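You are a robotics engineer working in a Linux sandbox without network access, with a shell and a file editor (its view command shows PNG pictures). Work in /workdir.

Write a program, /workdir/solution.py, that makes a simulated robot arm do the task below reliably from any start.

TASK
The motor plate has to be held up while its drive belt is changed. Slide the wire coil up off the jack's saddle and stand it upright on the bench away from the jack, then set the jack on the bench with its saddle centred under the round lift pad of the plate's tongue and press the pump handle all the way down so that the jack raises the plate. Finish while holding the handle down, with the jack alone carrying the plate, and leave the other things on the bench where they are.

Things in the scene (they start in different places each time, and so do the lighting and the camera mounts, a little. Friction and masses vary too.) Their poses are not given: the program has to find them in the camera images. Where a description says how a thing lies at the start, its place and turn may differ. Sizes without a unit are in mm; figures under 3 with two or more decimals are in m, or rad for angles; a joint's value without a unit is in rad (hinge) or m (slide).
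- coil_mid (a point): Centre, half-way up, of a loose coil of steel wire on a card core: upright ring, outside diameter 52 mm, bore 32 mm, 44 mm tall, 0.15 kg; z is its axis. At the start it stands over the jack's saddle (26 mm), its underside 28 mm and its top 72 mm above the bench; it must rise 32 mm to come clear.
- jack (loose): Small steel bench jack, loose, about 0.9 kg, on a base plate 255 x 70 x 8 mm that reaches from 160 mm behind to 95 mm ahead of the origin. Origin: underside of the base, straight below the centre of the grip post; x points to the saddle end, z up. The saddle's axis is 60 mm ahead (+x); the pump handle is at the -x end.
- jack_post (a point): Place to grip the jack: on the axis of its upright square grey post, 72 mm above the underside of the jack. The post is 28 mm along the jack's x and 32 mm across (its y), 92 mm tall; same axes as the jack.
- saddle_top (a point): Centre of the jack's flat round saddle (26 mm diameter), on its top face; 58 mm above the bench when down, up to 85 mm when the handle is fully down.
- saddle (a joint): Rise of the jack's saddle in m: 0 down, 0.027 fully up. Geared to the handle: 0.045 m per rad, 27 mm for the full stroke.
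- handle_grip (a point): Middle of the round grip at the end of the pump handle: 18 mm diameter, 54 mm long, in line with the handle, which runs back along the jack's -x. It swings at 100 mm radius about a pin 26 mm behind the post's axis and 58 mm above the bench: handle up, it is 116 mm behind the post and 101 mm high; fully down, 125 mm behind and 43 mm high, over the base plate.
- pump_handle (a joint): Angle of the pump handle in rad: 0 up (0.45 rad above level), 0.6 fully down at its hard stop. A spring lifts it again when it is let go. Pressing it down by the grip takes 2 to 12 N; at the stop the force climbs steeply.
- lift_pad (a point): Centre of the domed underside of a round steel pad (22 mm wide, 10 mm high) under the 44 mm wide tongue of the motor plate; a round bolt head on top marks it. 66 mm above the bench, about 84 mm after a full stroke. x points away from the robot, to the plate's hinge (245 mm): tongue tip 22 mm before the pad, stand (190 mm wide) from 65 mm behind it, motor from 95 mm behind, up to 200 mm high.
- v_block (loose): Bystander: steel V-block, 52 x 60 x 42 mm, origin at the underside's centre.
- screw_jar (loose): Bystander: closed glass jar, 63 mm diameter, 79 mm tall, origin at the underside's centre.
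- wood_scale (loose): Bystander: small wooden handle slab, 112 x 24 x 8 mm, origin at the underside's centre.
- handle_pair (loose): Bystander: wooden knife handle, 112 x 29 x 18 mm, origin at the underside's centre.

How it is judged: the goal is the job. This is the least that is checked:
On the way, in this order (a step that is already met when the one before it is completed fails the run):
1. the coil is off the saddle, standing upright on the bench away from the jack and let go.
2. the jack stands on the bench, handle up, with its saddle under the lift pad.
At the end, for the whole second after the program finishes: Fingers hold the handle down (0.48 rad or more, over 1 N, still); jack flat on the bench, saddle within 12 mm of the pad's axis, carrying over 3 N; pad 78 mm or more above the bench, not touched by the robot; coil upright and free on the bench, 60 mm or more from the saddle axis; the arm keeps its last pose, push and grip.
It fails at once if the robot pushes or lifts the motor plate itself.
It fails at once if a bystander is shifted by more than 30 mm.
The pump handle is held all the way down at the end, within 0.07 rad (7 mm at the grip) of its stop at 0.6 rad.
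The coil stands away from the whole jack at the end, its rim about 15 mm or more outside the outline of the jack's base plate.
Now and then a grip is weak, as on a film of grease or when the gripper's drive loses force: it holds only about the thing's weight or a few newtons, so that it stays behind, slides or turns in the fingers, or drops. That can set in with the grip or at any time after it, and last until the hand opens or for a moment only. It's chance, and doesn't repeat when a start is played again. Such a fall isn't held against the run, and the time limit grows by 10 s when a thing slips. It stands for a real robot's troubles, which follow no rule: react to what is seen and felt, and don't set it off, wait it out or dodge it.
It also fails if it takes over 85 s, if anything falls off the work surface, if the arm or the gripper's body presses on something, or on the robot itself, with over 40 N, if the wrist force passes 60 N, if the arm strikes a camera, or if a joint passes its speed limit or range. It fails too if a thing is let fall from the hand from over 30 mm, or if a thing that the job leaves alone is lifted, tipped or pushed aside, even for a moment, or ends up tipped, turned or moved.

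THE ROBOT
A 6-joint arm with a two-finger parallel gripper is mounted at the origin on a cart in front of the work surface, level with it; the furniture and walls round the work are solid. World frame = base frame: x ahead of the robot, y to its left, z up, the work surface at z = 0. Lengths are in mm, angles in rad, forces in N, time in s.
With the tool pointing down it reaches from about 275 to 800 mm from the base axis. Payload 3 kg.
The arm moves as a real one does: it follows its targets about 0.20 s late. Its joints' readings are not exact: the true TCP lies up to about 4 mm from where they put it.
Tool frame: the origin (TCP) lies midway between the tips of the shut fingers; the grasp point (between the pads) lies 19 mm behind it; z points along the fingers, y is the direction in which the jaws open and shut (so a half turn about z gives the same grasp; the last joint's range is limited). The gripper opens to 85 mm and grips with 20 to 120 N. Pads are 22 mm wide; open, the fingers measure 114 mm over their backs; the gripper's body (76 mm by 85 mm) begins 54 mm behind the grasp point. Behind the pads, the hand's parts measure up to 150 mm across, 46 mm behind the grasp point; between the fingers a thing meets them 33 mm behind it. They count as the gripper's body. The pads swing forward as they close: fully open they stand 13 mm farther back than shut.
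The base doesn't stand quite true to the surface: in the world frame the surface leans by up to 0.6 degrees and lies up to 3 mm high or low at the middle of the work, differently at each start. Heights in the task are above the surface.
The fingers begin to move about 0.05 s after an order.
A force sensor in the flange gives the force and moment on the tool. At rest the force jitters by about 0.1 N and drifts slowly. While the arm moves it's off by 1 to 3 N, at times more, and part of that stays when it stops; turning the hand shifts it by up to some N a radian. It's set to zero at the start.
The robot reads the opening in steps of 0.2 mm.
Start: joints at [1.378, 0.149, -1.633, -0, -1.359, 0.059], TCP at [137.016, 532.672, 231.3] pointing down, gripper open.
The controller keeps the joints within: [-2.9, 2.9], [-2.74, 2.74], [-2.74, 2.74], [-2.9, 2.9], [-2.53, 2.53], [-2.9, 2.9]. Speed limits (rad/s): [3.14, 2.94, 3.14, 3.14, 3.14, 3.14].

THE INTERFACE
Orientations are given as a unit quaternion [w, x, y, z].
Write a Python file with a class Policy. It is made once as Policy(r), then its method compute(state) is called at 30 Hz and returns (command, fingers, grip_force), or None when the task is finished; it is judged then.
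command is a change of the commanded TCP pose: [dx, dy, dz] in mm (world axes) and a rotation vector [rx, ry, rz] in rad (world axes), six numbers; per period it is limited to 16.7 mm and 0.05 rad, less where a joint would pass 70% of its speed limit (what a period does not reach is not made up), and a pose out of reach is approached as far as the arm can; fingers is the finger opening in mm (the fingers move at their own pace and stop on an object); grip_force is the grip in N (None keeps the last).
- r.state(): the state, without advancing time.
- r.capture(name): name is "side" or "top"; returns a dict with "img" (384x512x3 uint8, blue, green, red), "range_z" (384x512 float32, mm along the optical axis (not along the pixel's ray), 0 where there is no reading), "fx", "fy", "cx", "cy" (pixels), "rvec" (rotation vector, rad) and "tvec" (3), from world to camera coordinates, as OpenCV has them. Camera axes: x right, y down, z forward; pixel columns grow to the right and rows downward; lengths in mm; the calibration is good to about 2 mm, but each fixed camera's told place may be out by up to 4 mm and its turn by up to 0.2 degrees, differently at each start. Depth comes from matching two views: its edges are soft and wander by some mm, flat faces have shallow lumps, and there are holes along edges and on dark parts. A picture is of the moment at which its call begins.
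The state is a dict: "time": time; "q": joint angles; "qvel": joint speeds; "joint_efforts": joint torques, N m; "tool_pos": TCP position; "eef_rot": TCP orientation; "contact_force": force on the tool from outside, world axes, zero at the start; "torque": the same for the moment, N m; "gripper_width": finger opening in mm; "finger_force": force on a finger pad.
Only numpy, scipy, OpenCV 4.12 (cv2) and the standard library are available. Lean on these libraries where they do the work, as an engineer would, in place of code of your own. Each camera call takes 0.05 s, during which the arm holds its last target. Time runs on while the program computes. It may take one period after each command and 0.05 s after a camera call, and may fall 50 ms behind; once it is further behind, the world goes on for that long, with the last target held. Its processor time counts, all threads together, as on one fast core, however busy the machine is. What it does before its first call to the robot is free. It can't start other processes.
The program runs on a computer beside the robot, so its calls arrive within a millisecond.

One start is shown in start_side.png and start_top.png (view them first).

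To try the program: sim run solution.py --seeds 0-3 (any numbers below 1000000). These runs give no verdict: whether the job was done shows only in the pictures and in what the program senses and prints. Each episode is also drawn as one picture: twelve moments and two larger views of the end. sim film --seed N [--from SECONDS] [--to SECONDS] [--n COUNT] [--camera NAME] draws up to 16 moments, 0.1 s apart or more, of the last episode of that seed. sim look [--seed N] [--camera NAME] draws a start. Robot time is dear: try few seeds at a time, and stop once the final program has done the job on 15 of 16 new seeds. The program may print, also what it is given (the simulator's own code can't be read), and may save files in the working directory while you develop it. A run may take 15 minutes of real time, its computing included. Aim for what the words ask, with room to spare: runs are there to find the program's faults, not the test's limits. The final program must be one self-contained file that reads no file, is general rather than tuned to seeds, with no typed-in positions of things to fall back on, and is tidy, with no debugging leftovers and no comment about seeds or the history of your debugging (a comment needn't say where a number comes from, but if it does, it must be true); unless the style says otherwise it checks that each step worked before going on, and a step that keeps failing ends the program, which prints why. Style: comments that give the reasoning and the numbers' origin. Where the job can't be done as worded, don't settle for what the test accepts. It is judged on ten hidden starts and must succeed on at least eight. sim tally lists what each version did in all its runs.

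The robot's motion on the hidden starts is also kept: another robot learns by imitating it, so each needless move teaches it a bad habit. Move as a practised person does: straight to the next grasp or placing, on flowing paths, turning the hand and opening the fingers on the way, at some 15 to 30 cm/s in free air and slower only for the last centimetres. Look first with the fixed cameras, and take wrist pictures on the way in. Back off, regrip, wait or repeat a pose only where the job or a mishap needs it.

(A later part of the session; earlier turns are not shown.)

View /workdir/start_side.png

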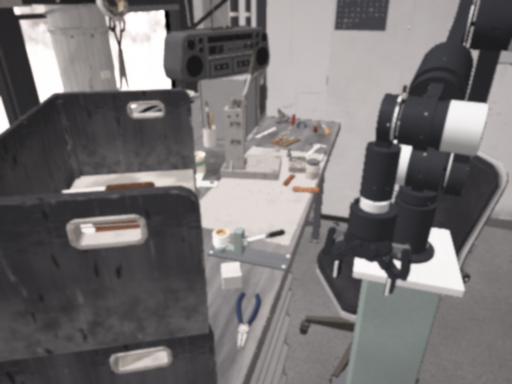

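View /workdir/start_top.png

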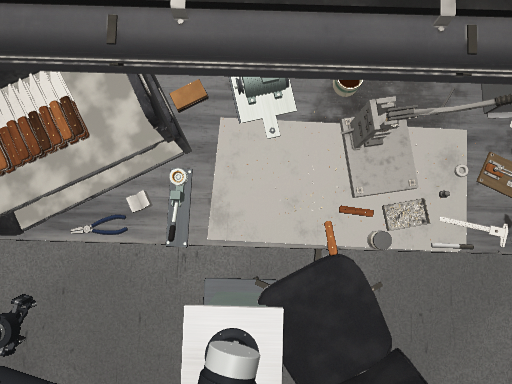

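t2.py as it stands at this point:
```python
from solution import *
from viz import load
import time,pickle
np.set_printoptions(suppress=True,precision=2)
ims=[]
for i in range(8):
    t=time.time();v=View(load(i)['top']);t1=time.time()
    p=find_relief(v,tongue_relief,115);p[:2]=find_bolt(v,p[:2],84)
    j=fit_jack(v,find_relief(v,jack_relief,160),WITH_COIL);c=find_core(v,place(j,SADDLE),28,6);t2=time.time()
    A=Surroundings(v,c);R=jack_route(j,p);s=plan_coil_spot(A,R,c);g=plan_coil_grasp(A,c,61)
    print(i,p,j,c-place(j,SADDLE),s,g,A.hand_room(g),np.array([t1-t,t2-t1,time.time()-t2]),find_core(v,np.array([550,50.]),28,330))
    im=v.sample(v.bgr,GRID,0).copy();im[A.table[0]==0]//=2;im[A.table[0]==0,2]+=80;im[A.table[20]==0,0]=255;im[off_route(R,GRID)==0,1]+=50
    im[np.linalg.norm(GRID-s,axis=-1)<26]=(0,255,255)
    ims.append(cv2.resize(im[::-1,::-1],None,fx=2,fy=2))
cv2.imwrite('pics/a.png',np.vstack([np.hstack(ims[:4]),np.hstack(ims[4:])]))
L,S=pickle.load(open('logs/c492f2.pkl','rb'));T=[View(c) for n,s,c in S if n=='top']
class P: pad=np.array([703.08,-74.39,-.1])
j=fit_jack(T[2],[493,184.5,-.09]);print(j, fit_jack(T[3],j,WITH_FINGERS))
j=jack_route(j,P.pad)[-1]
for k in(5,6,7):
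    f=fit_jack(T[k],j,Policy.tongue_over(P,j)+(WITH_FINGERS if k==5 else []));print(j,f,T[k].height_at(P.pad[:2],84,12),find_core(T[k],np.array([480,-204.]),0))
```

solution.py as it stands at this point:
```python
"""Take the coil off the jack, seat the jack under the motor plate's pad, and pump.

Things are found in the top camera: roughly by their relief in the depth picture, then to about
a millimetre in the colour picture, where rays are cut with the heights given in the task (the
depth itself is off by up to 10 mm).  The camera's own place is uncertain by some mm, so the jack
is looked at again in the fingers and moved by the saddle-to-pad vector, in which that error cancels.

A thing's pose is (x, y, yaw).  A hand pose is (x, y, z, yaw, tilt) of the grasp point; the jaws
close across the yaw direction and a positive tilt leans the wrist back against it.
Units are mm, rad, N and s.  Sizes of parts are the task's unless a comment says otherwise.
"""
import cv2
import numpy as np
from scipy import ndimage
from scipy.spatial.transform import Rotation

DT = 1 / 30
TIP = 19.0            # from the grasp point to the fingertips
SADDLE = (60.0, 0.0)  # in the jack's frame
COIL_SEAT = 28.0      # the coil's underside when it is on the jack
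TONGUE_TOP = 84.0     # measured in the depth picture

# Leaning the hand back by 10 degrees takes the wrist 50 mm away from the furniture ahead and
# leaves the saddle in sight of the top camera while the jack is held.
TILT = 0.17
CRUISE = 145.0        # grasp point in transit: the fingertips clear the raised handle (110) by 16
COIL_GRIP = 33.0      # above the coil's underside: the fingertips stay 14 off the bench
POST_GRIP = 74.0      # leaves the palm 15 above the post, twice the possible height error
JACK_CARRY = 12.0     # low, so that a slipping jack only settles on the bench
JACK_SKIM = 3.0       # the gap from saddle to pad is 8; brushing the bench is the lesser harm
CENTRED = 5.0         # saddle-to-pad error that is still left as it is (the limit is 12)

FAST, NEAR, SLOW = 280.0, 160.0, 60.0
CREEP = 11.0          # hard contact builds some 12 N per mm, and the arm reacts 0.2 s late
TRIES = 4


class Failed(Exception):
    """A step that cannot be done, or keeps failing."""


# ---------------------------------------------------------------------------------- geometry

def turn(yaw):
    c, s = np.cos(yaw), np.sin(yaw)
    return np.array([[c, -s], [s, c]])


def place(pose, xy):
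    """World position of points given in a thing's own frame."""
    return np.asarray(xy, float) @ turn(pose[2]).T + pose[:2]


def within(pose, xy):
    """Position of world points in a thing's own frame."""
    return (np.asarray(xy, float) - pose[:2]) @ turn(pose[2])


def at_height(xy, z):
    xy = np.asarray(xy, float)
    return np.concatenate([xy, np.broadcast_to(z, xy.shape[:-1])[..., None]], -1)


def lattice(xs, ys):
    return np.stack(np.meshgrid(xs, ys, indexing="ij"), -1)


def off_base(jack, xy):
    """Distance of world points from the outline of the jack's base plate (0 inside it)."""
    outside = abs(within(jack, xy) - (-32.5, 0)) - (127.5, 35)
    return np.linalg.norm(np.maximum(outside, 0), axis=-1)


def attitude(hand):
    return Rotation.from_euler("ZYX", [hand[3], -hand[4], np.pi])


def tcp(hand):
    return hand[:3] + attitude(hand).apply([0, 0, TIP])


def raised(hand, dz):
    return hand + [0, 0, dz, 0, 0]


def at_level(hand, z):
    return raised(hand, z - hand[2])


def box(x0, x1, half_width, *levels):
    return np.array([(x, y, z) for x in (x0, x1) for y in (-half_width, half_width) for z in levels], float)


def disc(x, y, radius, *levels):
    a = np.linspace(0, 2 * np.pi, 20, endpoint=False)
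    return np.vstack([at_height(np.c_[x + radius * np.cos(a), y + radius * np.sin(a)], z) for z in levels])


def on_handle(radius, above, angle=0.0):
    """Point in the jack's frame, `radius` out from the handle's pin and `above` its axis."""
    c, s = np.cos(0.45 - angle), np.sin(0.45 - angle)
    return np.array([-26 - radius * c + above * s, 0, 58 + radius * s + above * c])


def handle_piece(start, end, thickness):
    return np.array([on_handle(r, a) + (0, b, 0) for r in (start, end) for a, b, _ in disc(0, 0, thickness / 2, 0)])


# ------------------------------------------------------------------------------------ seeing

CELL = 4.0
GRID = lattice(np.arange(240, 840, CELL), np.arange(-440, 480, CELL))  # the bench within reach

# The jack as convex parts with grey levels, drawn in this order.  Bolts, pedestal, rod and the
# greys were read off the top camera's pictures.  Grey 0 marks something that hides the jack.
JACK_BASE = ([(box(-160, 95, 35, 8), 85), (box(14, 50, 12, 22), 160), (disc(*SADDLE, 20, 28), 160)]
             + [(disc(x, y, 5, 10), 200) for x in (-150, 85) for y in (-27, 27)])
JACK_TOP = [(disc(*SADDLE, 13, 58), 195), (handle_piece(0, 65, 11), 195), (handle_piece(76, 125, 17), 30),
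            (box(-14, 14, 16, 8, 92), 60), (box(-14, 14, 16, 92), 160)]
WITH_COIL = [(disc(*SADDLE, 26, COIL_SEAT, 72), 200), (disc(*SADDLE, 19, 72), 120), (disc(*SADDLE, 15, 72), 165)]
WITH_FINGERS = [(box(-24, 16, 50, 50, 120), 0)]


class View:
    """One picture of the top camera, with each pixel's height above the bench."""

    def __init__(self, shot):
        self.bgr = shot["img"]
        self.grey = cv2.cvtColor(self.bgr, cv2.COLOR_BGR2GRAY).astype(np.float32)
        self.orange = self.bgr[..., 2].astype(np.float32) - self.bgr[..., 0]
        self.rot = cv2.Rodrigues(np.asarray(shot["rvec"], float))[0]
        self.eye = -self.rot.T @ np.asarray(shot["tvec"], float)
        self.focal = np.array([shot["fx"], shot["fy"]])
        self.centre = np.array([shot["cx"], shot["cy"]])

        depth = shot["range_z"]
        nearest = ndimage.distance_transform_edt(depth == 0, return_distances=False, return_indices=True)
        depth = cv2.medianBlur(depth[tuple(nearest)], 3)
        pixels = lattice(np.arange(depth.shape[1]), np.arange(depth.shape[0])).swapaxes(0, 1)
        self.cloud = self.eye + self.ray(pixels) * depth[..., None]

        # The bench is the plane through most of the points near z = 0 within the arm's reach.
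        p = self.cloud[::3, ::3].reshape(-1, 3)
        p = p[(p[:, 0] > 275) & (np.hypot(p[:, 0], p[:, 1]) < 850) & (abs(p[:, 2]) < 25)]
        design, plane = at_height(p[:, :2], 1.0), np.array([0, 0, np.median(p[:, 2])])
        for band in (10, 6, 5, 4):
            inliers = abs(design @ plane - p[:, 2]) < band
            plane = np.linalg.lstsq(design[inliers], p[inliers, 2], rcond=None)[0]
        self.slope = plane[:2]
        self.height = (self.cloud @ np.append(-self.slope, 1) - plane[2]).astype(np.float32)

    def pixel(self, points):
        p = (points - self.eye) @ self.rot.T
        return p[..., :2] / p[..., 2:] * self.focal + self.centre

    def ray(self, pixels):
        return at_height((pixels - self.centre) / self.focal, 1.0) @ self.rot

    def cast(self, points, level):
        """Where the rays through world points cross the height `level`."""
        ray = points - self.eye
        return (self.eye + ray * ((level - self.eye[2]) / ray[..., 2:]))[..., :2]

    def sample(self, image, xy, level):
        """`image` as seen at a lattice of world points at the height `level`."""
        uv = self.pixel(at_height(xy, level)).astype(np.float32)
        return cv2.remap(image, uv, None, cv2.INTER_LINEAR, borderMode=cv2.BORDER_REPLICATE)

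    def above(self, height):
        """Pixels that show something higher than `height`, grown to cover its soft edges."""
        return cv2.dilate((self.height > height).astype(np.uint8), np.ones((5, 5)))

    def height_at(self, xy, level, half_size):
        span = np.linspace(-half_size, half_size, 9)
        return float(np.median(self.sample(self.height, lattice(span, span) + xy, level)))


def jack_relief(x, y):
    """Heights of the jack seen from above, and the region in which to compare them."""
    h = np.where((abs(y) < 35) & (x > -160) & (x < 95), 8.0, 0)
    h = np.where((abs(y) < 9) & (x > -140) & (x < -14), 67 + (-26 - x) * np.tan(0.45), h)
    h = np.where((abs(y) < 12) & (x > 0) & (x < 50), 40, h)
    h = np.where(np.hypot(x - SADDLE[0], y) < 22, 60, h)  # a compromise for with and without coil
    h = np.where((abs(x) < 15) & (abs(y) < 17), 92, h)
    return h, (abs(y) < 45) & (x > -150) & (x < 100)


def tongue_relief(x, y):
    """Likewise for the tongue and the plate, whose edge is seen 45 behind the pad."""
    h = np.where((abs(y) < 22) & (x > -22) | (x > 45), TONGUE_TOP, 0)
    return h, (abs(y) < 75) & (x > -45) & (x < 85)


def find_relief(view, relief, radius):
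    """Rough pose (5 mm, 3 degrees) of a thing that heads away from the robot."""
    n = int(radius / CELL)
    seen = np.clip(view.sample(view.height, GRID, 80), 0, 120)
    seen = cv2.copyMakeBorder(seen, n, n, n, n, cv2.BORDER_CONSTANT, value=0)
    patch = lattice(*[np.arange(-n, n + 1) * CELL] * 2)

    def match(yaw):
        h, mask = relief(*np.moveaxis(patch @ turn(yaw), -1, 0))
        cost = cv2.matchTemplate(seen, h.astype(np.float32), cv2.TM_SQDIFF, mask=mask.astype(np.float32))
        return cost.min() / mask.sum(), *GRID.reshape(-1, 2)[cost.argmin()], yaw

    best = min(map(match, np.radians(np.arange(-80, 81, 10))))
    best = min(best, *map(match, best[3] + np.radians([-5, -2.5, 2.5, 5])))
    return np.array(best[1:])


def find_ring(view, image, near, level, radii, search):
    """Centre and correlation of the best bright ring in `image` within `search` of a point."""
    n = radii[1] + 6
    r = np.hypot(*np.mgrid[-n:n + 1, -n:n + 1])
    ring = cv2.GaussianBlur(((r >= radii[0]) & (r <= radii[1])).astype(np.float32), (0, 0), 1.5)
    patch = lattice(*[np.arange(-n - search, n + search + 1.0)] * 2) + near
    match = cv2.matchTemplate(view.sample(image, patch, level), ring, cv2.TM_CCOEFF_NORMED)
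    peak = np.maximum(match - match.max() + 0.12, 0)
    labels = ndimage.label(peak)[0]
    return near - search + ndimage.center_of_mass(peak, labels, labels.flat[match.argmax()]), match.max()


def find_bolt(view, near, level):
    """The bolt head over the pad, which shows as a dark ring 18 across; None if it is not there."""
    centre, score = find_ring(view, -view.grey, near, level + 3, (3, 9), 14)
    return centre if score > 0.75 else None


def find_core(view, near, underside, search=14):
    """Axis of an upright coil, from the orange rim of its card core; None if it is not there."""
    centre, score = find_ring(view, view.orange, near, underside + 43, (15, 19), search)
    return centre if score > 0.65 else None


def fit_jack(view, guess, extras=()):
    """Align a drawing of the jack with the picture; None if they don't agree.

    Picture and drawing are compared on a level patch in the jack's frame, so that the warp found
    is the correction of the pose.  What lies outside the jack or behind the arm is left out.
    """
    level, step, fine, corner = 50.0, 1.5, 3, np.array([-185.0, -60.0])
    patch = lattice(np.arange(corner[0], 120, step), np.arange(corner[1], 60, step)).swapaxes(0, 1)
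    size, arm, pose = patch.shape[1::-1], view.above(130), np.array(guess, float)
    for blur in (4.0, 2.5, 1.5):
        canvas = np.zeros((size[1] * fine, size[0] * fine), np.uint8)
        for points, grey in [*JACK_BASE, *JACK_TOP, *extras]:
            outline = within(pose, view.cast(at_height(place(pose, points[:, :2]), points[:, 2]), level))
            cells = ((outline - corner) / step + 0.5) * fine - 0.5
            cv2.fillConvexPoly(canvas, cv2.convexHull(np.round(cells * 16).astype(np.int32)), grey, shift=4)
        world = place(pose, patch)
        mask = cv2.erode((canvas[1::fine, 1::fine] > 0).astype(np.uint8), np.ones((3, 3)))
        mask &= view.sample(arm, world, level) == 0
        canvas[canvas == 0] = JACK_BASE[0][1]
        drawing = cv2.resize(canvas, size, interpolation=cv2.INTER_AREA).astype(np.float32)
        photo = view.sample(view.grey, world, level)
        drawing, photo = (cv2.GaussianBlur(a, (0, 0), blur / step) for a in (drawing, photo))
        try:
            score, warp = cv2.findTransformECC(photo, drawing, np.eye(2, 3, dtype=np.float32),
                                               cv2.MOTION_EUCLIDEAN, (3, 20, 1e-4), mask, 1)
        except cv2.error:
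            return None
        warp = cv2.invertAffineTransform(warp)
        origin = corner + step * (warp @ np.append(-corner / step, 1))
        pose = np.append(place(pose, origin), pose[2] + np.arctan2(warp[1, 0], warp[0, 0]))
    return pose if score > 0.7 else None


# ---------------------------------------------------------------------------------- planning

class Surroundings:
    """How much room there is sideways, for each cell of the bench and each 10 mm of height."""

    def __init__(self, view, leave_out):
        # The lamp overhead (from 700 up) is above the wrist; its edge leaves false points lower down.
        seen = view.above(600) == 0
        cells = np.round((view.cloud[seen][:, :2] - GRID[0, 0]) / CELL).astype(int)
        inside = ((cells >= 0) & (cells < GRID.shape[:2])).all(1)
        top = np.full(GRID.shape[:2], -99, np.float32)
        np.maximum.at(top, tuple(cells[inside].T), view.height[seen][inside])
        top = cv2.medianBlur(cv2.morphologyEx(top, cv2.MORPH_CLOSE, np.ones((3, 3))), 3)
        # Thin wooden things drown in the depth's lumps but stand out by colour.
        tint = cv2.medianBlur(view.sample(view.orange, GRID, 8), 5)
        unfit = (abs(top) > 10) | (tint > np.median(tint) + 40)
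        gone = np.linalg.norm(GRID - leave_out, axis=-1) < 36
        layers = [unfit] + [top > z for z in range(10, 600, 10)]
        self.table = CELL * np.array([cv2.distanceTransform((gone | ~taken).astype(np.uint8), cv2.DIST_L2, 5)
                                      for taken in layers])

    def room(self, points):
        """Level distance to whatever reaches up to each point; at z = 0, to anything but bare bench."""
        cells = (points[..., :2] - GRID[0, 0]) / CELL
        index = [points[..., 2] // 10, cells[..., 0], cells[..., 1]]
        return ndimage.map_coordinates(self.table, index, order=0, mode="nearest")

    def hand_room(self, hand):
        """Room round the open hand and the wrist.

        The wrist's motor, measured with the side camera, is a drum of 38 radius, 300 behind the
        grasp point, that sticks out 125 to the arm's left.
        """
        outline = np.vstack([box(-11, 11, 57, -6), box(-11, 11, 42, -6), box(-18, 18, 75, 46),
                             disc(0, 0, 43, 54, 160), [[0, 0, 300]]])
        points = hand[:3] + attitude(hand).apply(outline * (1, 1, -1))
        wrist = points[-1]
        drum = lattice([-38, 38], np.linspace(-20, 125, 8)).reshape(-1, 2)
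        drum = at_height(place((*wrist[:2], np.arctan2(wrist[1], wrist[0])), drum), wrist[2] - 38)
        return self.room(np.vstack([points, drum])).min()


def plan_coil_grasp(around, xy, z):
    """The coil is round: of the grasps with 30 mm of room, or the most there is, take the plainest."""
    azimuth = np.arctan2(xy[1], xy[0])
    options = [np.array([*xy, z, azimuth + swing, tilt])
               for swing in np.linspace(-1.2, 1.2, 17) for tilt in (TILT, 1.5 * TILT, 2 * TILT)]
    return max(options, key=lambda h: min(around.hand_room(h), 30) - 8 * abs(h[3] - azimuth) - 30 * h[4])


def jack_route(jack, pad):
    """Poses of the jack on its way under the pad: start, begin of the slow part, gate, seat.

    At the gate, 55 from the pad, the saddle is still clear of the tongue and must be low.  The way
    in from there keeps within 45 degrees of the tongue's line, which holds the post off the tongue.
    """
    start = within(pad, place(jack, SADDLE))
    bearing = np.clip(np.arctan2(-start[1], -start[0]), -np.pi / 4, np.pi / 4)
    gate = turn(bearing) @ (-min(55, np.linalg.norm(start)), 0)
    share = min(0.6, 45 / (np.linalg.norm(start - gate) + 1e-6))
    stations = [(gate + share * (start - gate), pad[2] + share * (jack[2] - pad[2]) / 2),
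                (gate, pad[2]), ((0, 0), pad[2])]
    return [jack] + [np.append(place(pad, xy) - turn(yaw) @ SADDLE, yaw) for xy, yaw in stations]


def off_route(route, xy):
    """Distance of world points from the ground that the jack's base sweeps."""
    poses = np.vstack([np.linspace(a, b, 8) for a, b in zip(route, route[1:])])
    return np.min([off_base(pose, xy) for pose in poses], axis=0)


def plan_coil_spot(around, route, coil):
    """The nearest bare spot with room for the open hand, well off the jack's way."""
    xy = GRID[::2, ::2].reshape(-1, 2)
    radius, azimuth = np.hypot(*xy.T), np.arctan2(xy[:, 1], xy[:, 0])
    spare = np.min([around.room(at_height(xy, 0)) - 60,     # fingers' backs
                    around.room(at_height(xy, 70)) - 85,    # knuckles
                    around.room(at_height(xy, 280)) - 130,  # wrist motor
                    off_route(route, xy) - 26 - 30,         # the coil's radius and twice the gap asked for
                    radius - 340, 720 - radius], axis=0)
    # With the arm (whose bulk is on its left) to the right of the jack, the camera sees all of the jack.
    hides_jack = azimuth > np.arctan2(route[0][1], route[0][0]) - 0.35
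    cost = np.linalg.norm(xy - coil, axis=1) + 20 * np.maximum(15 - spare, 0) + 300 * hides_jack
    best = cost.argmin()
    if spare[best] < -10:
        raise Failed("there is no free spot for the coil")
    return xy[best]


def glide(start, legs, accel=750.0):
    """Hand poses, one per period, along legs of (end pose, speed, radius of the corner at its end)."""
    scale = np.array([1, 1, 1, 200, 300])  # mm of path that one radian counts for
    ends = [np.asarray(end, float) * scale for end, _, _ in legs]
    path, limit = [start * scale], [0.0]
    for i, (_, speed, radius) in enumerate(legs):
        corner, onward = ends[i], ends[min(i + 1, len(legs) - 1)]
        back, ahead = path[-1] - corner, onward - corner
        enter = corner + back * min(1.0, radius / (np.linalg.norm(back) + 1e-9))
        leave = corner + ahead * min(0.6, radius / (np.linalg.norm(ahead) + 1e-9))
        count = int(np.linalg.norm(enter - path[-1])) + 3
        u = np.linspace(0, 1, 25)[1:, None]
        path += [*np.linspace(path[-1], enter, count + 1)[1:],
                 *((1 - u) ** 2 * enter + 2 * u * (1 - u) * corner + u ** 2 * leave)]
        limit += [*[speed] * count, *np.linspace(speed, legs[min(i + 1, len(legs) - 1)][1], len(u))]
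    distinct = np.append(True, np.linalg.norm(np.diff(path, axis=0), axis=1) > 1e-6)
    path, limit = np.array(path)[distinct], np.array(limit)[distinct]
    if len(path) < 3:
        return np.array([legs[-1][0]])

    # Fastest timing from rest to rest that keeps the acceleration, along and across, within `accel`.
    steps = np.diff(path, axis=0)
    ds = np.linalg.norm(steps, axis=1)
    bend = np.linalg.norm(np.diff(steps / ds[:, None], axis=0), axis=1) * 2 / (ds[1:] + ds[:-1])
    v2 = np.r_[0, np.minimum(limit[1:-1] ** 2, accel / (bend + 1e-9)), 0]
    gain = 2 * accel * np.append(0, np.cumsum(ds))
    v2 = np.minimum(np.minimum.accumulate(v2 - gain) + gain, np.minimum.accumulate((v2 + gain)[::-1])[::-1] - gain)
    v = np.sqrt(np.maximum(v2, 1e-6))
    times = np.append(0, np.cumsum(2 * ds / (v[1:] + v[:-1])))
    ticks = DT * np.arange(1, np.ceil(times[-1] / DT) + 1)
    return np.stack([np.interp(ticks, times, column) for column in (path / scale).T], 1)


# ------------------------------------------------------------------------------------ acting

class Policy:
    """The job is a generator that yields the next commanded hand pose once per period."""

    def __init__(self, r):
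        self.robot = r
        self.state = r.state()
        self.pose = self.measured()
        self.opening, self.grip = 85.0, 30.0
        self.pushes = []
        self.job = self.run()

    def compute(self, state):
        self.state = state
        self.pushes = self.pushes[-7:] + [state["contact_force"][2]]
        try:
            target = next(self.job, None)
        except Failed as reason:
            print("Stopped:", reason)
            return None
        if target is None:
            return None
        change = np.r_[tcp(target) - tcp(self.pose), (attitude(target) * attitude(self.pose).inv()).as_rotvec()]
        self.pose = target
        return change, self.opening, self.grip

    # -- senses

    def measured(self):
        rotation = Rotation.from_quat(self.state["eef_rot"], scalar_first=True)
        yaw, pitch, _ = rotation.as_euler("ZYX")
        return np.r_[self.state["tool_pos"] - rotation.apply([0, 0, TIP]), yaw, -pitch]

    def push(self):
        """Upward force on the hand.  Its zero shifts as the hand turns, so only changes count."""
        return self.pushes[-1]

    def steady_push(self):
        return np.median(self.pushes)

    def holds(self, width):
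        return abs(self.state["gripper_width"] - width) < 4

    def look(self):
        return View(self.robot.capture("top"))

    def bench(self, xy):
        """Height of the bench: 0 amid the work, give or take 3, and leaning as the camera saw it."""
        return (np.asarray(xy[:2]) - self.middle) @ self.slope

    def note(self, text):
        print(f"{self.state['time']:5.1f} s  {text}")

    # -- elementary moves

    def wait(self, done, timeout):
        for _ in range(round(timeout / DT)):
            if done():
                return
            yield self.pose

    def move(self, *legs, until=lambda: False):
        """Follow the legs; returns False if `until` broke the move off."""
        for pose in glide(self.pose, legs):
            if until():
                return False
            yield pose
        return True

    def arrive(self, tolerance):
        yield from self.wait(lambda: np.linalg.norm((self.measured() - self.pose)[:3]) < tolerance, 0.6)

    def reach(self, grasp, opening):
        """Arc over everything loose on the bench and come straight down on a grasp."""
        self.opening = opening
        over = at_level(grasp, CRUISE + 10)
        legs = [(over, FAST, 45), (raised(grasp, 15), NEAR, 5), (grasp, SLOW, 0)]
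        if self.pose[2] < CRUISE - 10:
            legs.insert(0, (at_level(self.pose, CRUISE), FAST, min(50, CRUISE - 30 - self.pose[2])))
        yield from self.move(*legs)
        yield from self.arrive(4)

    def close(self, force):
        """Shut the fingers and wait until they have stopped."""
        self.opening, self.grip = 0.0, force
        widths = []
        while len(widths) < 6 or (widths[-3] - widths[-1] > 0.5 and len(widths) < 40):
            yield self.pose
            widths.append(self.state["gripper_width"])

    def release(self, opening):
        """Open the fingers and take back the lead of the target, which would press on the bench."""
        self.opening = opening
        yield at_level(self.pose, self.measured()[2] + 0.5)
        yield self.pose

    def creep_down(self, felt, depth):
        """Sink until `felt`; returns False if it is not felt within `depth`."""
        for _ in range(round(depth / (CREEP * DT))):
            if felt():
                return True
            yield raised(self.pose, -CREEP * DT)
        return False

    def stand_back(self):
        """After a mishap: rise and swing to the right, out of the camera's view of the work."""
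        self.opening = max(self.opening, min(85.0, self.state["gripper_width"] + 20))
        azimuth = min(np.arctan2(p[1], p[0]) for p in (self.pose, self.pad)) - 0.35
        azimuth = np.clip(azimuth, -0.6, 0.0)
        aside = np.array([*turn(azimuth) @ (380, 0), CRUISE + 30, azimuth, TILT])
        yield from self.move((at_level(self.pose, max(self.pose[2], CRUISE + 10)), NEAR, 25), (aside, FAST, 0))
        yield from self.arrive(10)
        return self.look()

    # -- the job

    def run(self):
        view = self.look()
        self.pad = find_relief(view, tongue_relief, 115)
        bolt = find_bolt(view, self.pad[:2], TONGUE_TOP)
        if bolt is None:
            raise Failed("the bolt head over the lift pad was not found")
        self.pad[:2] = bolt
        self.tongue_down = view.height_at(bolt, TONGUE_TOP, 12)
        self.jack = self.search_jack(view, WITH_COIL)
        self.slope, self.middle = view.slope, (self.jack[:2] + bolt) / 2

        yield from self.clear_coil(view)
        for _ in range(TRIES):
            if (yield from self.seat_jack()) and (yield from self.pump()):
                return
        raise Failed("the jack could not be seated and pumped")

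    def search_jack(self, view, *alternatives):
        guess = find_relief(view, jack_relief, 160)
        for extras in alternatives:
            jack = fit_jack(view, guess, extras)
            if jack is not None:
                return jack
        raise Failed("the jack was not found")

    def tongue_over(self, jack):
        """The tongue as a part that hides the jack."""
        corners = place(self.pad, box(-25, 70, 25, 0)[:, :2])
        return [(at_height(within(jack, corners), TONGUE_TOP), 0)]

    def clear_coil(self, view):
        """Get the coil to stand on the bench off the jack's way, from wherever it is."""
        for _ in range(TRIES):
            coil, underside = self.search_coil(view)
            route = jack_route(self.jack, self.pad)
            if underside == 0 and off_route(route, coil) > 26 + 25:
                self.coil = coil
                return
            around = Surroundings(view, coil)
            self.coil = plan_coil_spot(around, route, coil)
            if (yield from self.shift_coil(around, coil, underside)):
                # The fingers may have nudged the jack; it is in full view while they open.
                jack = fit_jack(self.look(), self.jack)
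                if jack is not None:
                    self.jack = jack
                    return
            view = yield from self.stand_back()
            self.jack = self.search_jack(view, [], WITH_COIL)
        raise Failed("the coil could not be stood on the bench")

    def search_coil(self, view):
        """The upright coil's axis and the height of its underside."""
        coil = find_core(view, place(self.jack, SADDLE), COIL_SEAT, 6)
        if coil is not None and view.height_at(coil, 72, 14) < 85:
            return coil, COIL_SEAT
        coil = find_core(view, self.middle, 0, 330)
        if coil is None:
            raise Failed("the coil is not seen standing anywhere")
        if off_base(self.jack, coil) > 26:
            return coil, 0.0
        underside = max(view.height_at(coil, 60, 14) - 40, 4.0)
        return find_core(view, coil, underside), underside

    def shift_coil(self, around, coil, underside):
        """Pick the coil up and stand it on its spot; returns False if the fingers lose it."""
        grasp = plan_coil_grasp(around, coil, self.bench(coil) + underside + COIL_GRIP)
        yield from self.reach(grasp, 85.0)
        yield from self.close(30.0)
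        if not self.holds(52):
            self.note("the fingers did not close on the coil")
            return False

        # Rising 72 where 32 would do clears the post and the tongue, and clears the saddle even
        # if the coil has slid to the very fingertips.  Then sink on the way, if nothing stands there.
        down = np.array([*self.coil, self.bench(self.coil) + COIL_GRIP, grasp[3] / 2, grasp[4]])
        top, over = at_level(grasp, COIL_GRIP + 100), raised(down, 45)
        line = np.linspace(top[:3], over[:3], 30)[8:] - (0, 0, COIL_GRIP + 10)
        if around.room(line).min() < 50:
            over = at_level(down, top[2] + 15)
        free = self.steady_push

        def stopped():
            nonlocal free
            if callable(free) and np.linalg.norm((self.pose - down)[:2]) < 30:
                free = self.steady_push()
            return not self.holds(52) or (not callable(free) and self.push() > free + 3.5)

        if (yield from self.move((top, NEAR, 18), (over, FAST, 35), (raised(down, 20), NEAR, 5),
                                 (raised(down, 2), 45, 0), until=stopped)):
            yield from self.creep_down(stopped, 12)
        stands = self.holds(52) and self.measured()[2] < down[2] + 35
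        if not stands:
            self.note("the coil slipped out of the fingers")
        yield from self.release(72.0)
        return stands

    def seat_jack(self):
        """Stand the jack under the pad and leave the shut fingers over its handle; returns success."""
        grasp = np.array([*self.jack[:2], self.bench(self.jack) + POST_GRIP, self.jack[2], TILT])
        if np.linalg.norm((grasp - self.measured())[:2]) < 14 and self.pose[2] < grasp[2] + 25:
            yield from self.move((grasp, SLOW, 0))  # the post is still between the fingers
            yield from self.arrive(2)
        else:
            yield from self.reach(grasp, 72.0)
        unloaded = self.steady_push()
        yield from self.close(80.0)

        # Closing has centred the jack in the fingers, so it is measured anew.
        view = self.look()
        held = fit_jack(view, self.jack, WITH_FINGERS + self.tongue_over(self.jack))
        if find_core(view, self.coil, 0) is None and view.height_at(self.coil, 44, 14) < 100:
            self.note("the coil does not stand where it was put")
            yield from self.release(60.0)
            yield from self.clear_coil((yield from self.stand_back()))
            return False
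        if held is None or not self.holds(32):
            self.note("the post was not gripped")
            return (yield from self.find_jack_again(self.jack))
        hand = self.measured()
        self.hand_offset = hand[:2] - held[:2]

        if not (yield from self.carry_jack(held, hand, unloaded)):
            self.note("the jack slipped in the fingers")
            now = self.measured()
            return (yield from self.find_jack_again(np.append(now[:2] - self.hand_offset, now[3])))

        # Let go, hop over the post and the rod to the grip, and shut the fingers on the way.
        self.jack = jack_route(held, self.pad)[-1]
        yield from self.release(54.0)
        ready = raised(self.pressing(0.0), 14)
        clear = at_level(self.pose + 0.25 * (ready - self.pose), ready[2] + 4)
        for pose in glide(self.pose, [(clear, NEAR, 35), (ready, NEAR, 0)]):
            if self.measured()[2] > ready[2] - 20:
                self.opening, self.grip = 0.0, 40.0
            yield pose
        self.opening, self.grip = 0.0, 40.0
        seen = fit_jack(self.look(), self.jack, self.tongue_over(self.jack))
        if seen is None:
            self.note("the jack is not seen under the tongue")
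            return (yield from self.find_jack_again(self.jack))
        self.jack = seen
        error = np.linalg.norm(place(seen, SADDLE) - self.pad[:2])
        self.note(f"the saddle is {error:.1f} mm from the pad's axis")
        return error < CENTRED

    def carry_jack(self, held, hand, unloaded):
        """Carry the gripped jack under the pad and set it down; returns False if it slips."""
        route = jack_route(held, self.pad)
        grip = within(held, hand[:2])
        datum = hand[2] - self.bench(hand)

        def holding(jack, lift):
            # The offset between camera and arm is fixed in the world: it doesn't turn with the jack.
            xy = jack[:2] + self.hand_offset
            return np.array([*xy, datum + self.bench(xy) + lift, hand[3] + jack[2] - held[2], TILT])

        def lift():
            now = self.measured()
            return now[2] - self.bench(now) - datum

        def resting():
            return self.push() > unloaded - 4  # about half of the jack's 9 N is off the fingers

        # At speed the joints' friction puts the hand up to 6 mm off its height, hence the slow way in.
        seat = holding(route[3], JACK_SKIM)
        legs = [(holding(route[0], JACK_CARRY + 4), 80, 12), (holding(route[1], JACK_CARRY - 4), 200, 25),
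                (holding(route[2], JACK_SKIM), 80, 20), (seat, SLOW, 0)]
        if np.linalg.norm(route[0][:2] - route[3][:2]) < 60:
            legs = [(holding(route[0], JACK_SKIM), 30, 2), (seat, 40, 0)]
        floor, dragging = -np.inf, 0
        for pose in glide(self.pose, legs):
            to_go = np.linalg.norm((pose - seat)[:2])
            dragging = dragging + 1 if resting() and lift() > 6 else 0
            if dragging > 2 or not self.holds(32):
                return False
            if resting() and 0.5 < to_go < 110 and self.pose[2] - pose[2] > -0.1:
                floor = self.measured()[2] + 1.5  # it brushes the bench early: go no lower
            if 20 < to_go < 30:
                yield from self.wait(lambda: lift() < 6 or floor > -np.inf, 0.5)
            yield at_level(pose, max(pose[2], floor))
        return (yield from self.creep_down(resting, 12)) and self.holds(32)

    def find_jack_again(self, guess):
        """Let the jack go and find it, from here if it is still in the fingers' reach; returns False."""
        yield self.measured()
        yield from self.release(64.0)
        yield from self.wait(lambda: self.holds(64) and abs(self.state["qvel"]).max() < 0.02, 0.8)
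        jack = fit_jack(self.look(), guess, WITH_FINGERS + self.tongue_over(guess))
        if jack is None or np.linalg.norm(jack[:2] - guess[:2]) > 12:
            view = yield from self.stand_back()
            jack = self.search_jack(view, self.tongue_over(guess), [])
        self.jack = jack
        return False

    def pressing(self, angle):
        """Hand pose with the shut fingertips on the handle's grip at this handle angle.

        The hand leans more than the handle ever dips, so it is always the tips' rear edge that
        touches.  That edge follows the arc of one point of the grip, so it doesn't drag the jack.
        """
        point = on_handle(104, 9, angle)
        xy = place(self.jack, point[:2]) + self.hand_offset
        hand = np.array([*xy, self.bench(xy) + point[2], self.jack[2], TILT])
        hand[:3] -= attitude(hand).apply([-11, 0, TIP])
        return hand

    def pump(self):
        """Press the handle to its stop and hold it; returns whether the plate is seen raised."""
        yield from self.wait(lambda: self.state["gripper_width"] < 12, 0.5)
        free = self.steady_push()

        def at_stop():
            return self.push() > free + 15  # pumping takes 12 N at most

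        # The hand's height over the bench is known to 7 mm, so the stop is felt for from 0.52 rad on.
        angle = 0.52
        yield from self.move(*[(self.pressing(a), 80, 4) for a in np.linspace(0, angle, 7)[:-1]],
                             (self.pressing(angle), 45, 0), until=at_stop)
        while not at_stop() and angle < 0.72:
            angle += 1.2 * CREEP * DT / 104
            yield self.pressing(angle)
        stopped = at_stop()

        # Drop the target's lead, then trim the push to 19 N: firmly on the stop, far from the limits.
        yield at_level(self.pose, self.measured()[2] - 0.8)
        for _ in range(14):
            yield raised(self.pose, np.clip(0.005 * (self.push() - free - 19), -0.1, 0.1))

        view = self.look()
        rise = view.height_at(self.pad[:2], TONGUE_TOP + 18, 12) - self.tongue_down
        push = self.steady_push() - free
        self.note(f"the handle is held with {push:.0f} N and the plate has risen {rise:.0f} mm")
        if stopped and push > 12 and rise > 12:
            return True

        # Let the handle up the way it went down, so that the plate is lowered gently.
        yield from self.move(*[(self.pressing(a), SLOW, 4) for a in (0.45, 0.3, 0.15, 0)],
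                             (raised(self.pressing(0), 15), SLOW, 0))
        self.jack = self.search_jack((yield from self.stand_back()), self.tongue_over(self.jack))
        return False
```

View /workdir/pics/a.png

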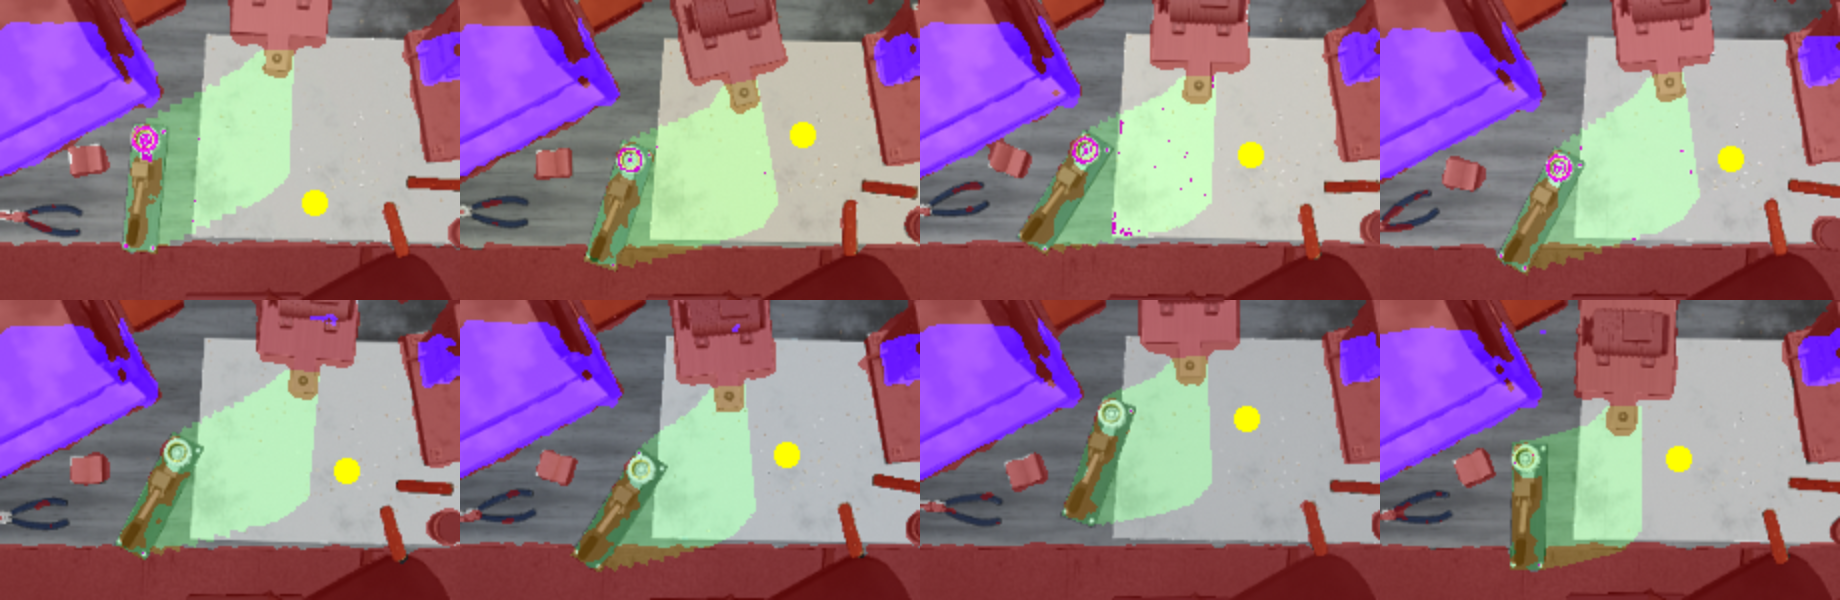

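```bash
cd /workdir; cat > t3.py <<'E'
from solution import *
import pickle,copy
np.set_printoptions(suppress=True,precision=3)
L,S=pickle.load(open('logs/c492f2.pkl','rb'));T=[View(c) for n,s,c in S if n=='top'];ST=[s for n,s,c in S if n=='top']
class P: pad=np.array([703.08,-74.39,-.1])
def hand(k): P.state=ST[k]; return Policy.measured(P)
j=fit_jack(T[2],[493,184.5,-.09]);print('free',j)
f=copy.copy(T[2]);f.height=T[3].height;print('masked',fit_jack(f,j,WITH_FINGERS))
for k in(3,4,5):
    h=hand(k);g=h[[0,1,3]];f=fit_jack(T[k],g,WITH_FINGERS+Policy.tongue_over(P,g));print(k,h,f,f-g)
for k in(6,7):print(fit_jack(T[k],g,Policy.tongue_over(P,g))-g)
ims=[]
for k in (2,3,4,5,6):
    gg=j if k==2 else hand(min(k,5))[[0,1,3]]
    ims.append(T[k].sample(T[k].bgr,place(gg,lattice(np.arange(120,-180,-.4),np.arange(70,-70,-.4))),8));cv2.line(ims[-1],(175,0),(175,750),(0,0,255))
cv2.imwrite('pics/a.png',np.hstack(ims))
E
python3 t3.py
```

View /workdir/pics/a.png

```text
free [491.779 183.459  -0.103]
masked [491.941 183.563  -0.102]
3 [492.323 183.798  72.907  -0.103   0.171] [492.593 185.821  -0.097] [0.271 2.023 0.006]
4 [588.751 -61.638  84.913  -0.104   0.171] [590.449 -62.191  -0.096] [ 1.698 -0.552  0.008]
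Traceback (most recent call last):
  File "/workdir/t3.py", line 10, in <module>
    h=hand(k);g=h[[0,1,3]];f=fit_jack(T[k],g,WITH_FINGERS+Policy.tongue_over(P,g));print(k,h,f,f-g)
                                                                                               ~^~
TypeError: unsupported operand type(s) for -: 'NoneType' and 'float'
```

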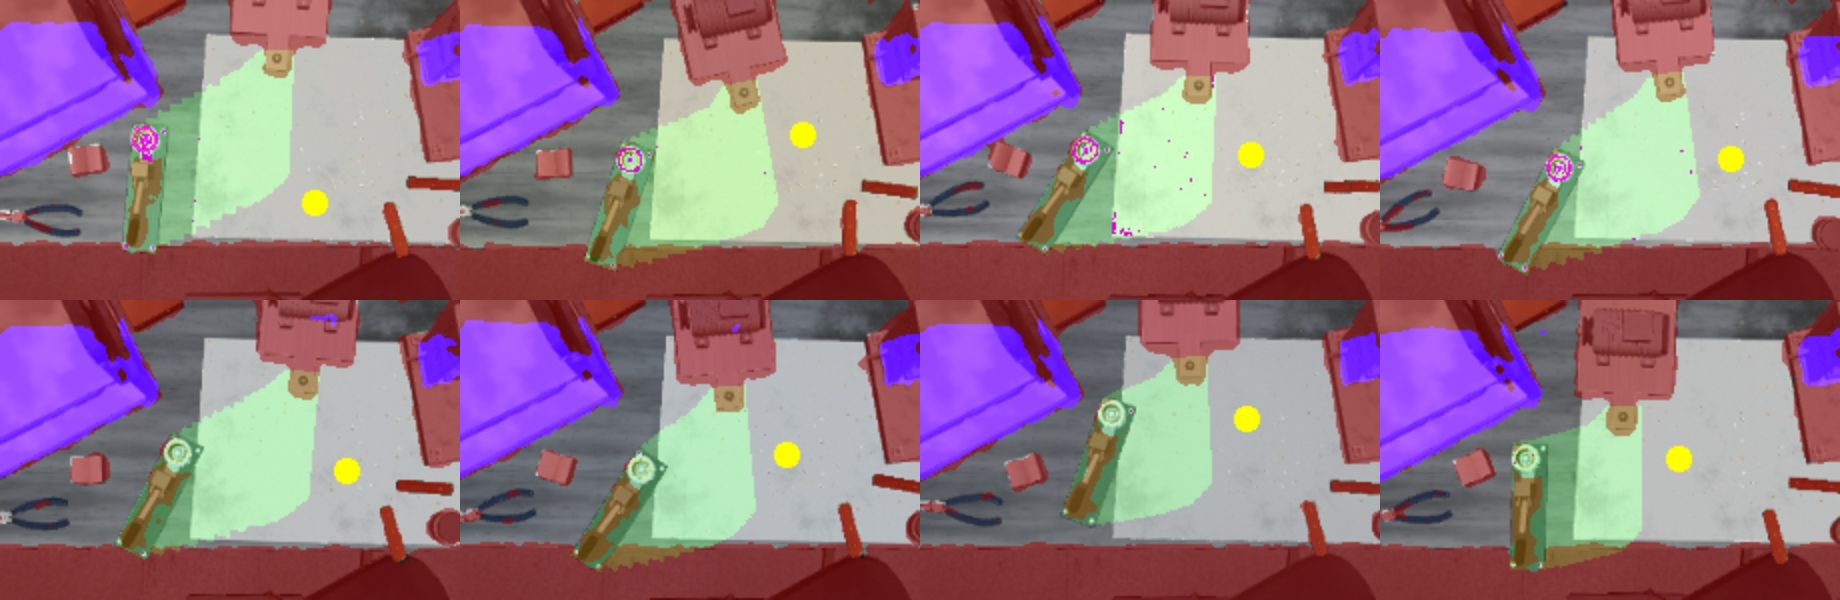

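```bash
cd /workdir; cat > ed.py <<'E'
import re
def sub(a,b,s=None):
    s=open('solution.py').read(); assert s.count(a)==1,(s.count(a),a); open('solution.py','w').write(s.replace(a,b))
def between(a,b,new):
    s=open('solution.py').read(); i=s.index(a); j=s.index(b,i); open('solution.py','w').write(s[:i]+new+s[j:])
E
cat > e1.py <<'E'
from ed import *
sub('''def fit_jack(view, guess, extras=()):
    """Align a drawing of the jack with the picture; None if they don't agree.
''','''def fit_jack(view, guess, extras=(), lift=0.0, motion=cv2.MOTION_EUCLIDEAN):
    """Align a drawing of the jack, `lift` above the bench, with the picture; None if they don't agree.
''')
sub("points[:, 2]), level))","points[:, 2] + lift), level))")
sub("cv2.MOTION_EUCLIDEAN, (3, 20","motion, (3, 20")
sub('''each 10 mm of height."""

    def __init__(self, view, leave_out):''','''each 10 mm of height."""

    def __init__(self, view, left_out):''')
between("        gone = np.linalg","    def room",'''        layers = [unfit] + [top > z for z in range(10, 600, 10)]
        distances = [cv2.distanceTransform((left_out | ~taken).astype(np.uint8), cv2.DIST_L2, 5) for taken in layers]
        self.table = CELL * np.minimum(distances, 100)

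''')
between("def jack_route","def off_route",'''def plan_jack_route(around, jack, pad):
    """Poses of the jack on its way under the pad: start, bend, begin of the slow part, gate, seat.

    At the gate, 50 from the pad, the saddle is still clear of the tongue and must be low.  The way
    in from there keeps within 45 degrees of the tongue's line, which holds the post off the tongue.
    The way to the gate is straight unless it has to bend back to give the base 25 of room.
    """
    start = within(pad, place(jack, SADDLE))
    outline = box(-160, 95, 35, 0)[:, :2]

    def route(bend):
        middle = start * 0.6 - (bend, 0)
        bearing = np.clip(np.arctan2(-middle[1], -middle[0]), -np.pi / 4, np.pi / 4)
        gate = turn(bearing) @ (-min(50, np.linalg.norm(start)), 0)
        middle = middle + 0.15 * gate
        slow = gate + (middle - gate) * min(0.6, 40 / (np.linalg.norm(middle - gate) + 1e-6))
        yaws = pad[2] + (jack[2] - pad[2]) * np.array([0.5, 0.15, 0, 0])
        return [jack] + [np.append(place(pad, xy) - turn(yaw) @ SADDLE, yaw)
                         for xy, yaw in zip((middle, slow, gate, (0, 0)), yaws)]

    def merit(bend):
        stations = route(bend)
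        corners = np.array([place(pose, outline) for pose in np.linspace(*stations[:2], 12)[2:]])
        return min(around.room(at_height(corners, 20)).min(), 25) - 0.05 * bend

    return route(max((0, 20, 40, 60, 80), key=merit))


''')
sub('''        self.slope, self.middle = view.slope, (self.jack[:2] + bolt) / 2
''','''        self.slope, self.middle = view.slope, (self.jack[:2] + bolt) / 2
        self.round_jack = Surroundings(view, (off_base(self.jack, GRID) < 12) | (np.linalg.norm(GRID - bolt, axis=-1) < 45))
''')
sub("route = jack_route(self.jack, self.pad)","route = plan_jack_route(self.round_jack, self.jack, self.pad)")
sub("Surroundings(view, coil)","Surroundings(view, np.linalg.norm(GRID - coil, axis=-1) < 36)")
sub("        yield from self.close(30.0)\n","        yield from self.close(22.0)  # ample for 1.5 N, and it gives way if the coil is set down too hard\n")
between("        free = self.steady_push\n","        if (yield from self.move((top",'''
        def stopped():
            return not self.holds(52) or self.push() > self.steady_push() + 6

''')
sub("        self.hand_offset = hand[:2] - held[:2]\n\n        if not (yield from self.carry_jack(held, hand, unloaded)):",
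"        self.hand_offset = hand[:2] - held[:2]\n        route = plan_jack_route(self.round_jack, held, self.pad)\n\n        if not (yield from self.carry_jack(route, hand, unloaded)):")
sub("self.jack = jack_route(held, self.pad)[-1]","self.jack = route[-1]")
between("    def carry_jack","    def find_jack_again",'''    def carry_jack(self, route, hand, unloaded):
        """Carry the gripped jack under the pad and set it down; returns False if it slips."""
        datum, twist = hand[2] - self.bench(hand), hand[3] - route[0][2]

        def holding(jack, height):
            xy = jack[:2] + self.hand_offset
            return np.array([*xy, datum + self.bench(xy) + height, jack[2] + twist, TILT])

        def lift():
            now = self.measured()
            return now[2] - self.bench(now) - datum

        def resting():
            return self.push() > unloaded - 4  # about half of the jack's 9 N is off the fingers

        def offset_change():
            """The camera-to-arm offset varies by some mm across the bench: measure it near the pad."""
            now = self.measured()
            guess = np.append(now[:2] - self.hand_offset, now[3] - twist)
            seen = fit_jack(self.look(), guess, WITH_FINGERS + self.tongue_over(guess), lift(), cv2.MOTION_TRANSLATION)
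            return np.zeros(2) if seen is None else np.clip(guess[:2] - seen[:2], -8, 8)

        # At speed the joints' friction puts the hand up to 6 off its height, hence the slow way in.
        seat = holding(route[-1], JACK_SKIM)
        legs = [(holding(route[0], JACK_CARRY + 4), 100, 12), (holding(route[1], JACK_CARRY), 200, 60),
                (holding(route[2], JACK_SKIM + 4), 200, 20), (holding(route[3], JACK_SKIM), 90, 20), (seat, SLOW, 0)]
        if np.linalg.norm(route[0][:2] - route[-1][:2]) < 60:  # a correction under the tongue
            legs = [(holding(route[0], JACK_SKIM), 30, 2), (seat, 40, 0)]
        floor, dragging, change, applied = -np.inf, 0, None, np.zeros(2)
        for pose in glide(self.pose, legs):
            to_go, aloft = np.linalg.norm((pose - seat)[:2]), lift() > 6
            dragging = dragging + 1 if resting() and aloft else 0
            if dragging > 2 or not self.holds(32):
                return False
            if resting() and to_go < 90 and len(legs) > 2:
                floor = self.measured()[2] + 1.5  # it brushes the bench early: go no lower
            if 15 < to_go < 25 and floor == -np.inf:
                yield from self.wait(lambda: lift() < 6, 0.5)  # the saddle is about to pass under the pad
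            if change is None and 40 < to_go < 60:
                change = offset_change()
            if change is not None:
                applied += 0.2 * (change - applied)
            yield np.array([*pose[:2] + applied, max(pose[2], floor), *pose[3:]])
        self.hand_offset += applied
        return (yield from self.creep_down(resting, 12)) and self.holds(32)

''')
sub('''        point = on_handle(104, 9, angle)
        xy = place(self.jack, point[:2]) + self.hand_offset
''','''        point = on_handle(104, 9, angle)
        sideways = (self.hand_offset @ turn(self.jack[2]))[1]  # the jaws centre the jack only sideways
        xy = place(self.jack, (point[0], sideways))
''')
E
python3 e1.py
sed -i 's/A=Surroundings(v,c);R=jack_route(j,p)/A=Surroundings(v,np.linalg.norm(GRID-c,axis=-1)<36);B=Surroundings(v,(off_base(j,GRID)<12)|(np.linalg.norm(GRID-p[:2],axis=-1)<45));R=plan_jack_route(B,j,p);print(np.array(R).ravel())/; /^L,S=/,$d' t2.py; python3 t2.py
cat > go.sh <<'E'
cat solution.py $2 harness.txt > dev.py; sim run dev.py --seeds $1
E
sh go.sh 6-7
```

View /workdir/pics/a.png

```text
[493.06 184.58  -0.09 508.04  89.07  -0.07 583.91  -3.64  -0.05 609.39
 -34.86  -0.04 643.17 -71.73  -0.04]
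0 [703.12 -74.34  -0.04] [493.06 184.58  -0.09] [-0.91 -1.33] [ 432. -152.] [551.91 177.97  61.     0.16   0.17] 31.1876 [0.1  0.29 0.19] [551.97 177.95]
[457.34 148.75  -0.31 498.3   51.49  -0.07 524.42 -27.73   0.1  539.12
 -69.52   0.17 580.08 -98.2    0.17]
1 [639.16 -87.78   0.17] [457.34 148.75  -0.31] [-1.1  -0.98] [ 568. -208.] [513.28 129.18  61.    -0.05   0.17] 31.9628 [0.03 0.28 0.15] [513.2  129.13]
[480.69 170.55  -0.55 517.01  74.99  -0.3  541.8    1.8   -0.12 557.25
 -39.51  -0.04 591.03 -76.37  -0.04]
2 [650.97 -78.99  -0.04] [480.69 170.55  -0.55] [-1.55 -1.65] [ 528. -184.] [530.17 137.35  61.    -0.05   0.17] 32.0 [0.04 0.32 0.15] [530.11 137.31]
[ 445.23  140.54   -0.48  496.69   43.08   -0.18  536.37  -36.67    0.04
  557.57  -76.38    0.13  597.24 -106.82    0.13]
3 [656.72 -98.99   0.13] [445.23 140.54  -0.48] [-1.15 -1.25] [ 520. -224.] [497.23 111.46  61.    -0.08   0.17] 32.787598 [0.03 0.29 0.15] [497.13 111.39]
[ 474.98  143.93   -0.48  519.11   42.82   -0.28  552.93  -40.41   -0.15
  569.64  -80.09   -0.09  601.78 -118.39   -0.09]
4 [ 661.55 -123.62   -0.09] [474.98 143.93  -0.48] [-0.51 -0.66] [ 496. -216.] [527.66 115.49  61.    -0.23   0.17] 36.0 [0.04 0.38 0.17] [527.69 115.5 ]
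[444.47 140.95  -0.56 485.31  60.22  -0.24 510.37   5.97  -0.01 532.57
 -33.31   0.09 570.88 -65.45   0.09]
5 [630.65 -60.22   0.09] [444.47 140.95  -0.56] [-1.32 -0.57] [ 528. -176.] [493.83 108.27  61.    -0.23   0.17] 36.787598 [0.03 0.36 0.18] [493.88 108.23]
[545.92 108.71  -0.35 572.28  42.21  -0.15 579.92   9.39  -0.01 592.45
 -31.13   0.04 629.31 -64.91   0.04]
6 [689.26 -62.29   0.04] [545.92 108.71  -0.35] [-0.9  -0.67] [ 600. -176.] [601.48  87.72  61.     0.14   0.26] 29.5752 [0.05 0.39 0.15] [601.52  87.79]
[457.01 179.07  -0.02 481.87 108.48  -0.01 489.88  64.46  -0.   497.09
  24.96   0.   532.44 -10.4    0.  ]
7 [592.44 -10.4    0.  ] [457.01 179.07  -0.02] [-0.85 -1.02] [ 520. -120.] [516.15 177.02  61.     0.18   0.17] 34.3752 [0.03 0.28 0.14] [516.15 177.01]
seed 6: ran (65.61 s, 0.41 s of it while the program computed)
  peaks (forces smoothed over 0.04 s; joint_speed as a share of its limit): {'wrist_N': 26.05, 'joint_speed': 0.38}
  printed:
     17.1 s  the coil does not stand where it was put
     35.5 s  the coil does not stand where it was put
     61.6 s  the saddle is 0.4 mm from the pad's axis
     64.2 s  the handle is held with 24 N and the plate has risen 19 mm
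    log 9621ad
seed 7: ran (34.63 s, 0.23 s of it while the program computed)
  peaks (forces smoothed over 0.04 s; joint_speed as a share of its limit): {'wrist_N': 27.89, 'joint_speed': 0.34}
  printed:
      5.9 s  the coil does not stand where it was put
     13.3 s  the coil does not stand where it was put
     20.7 s  the coil does not stand where it was put
     28.0 s  the coil does not stand where it was put
    Stopped: the jack could not be seated and pumped
    log 5a2c75
seed 6 drawn, picture: /workdir/pics/film_11_6.png
seed 7 drawn, picture: /workdir/pics/film_11_7.png
2 run
```

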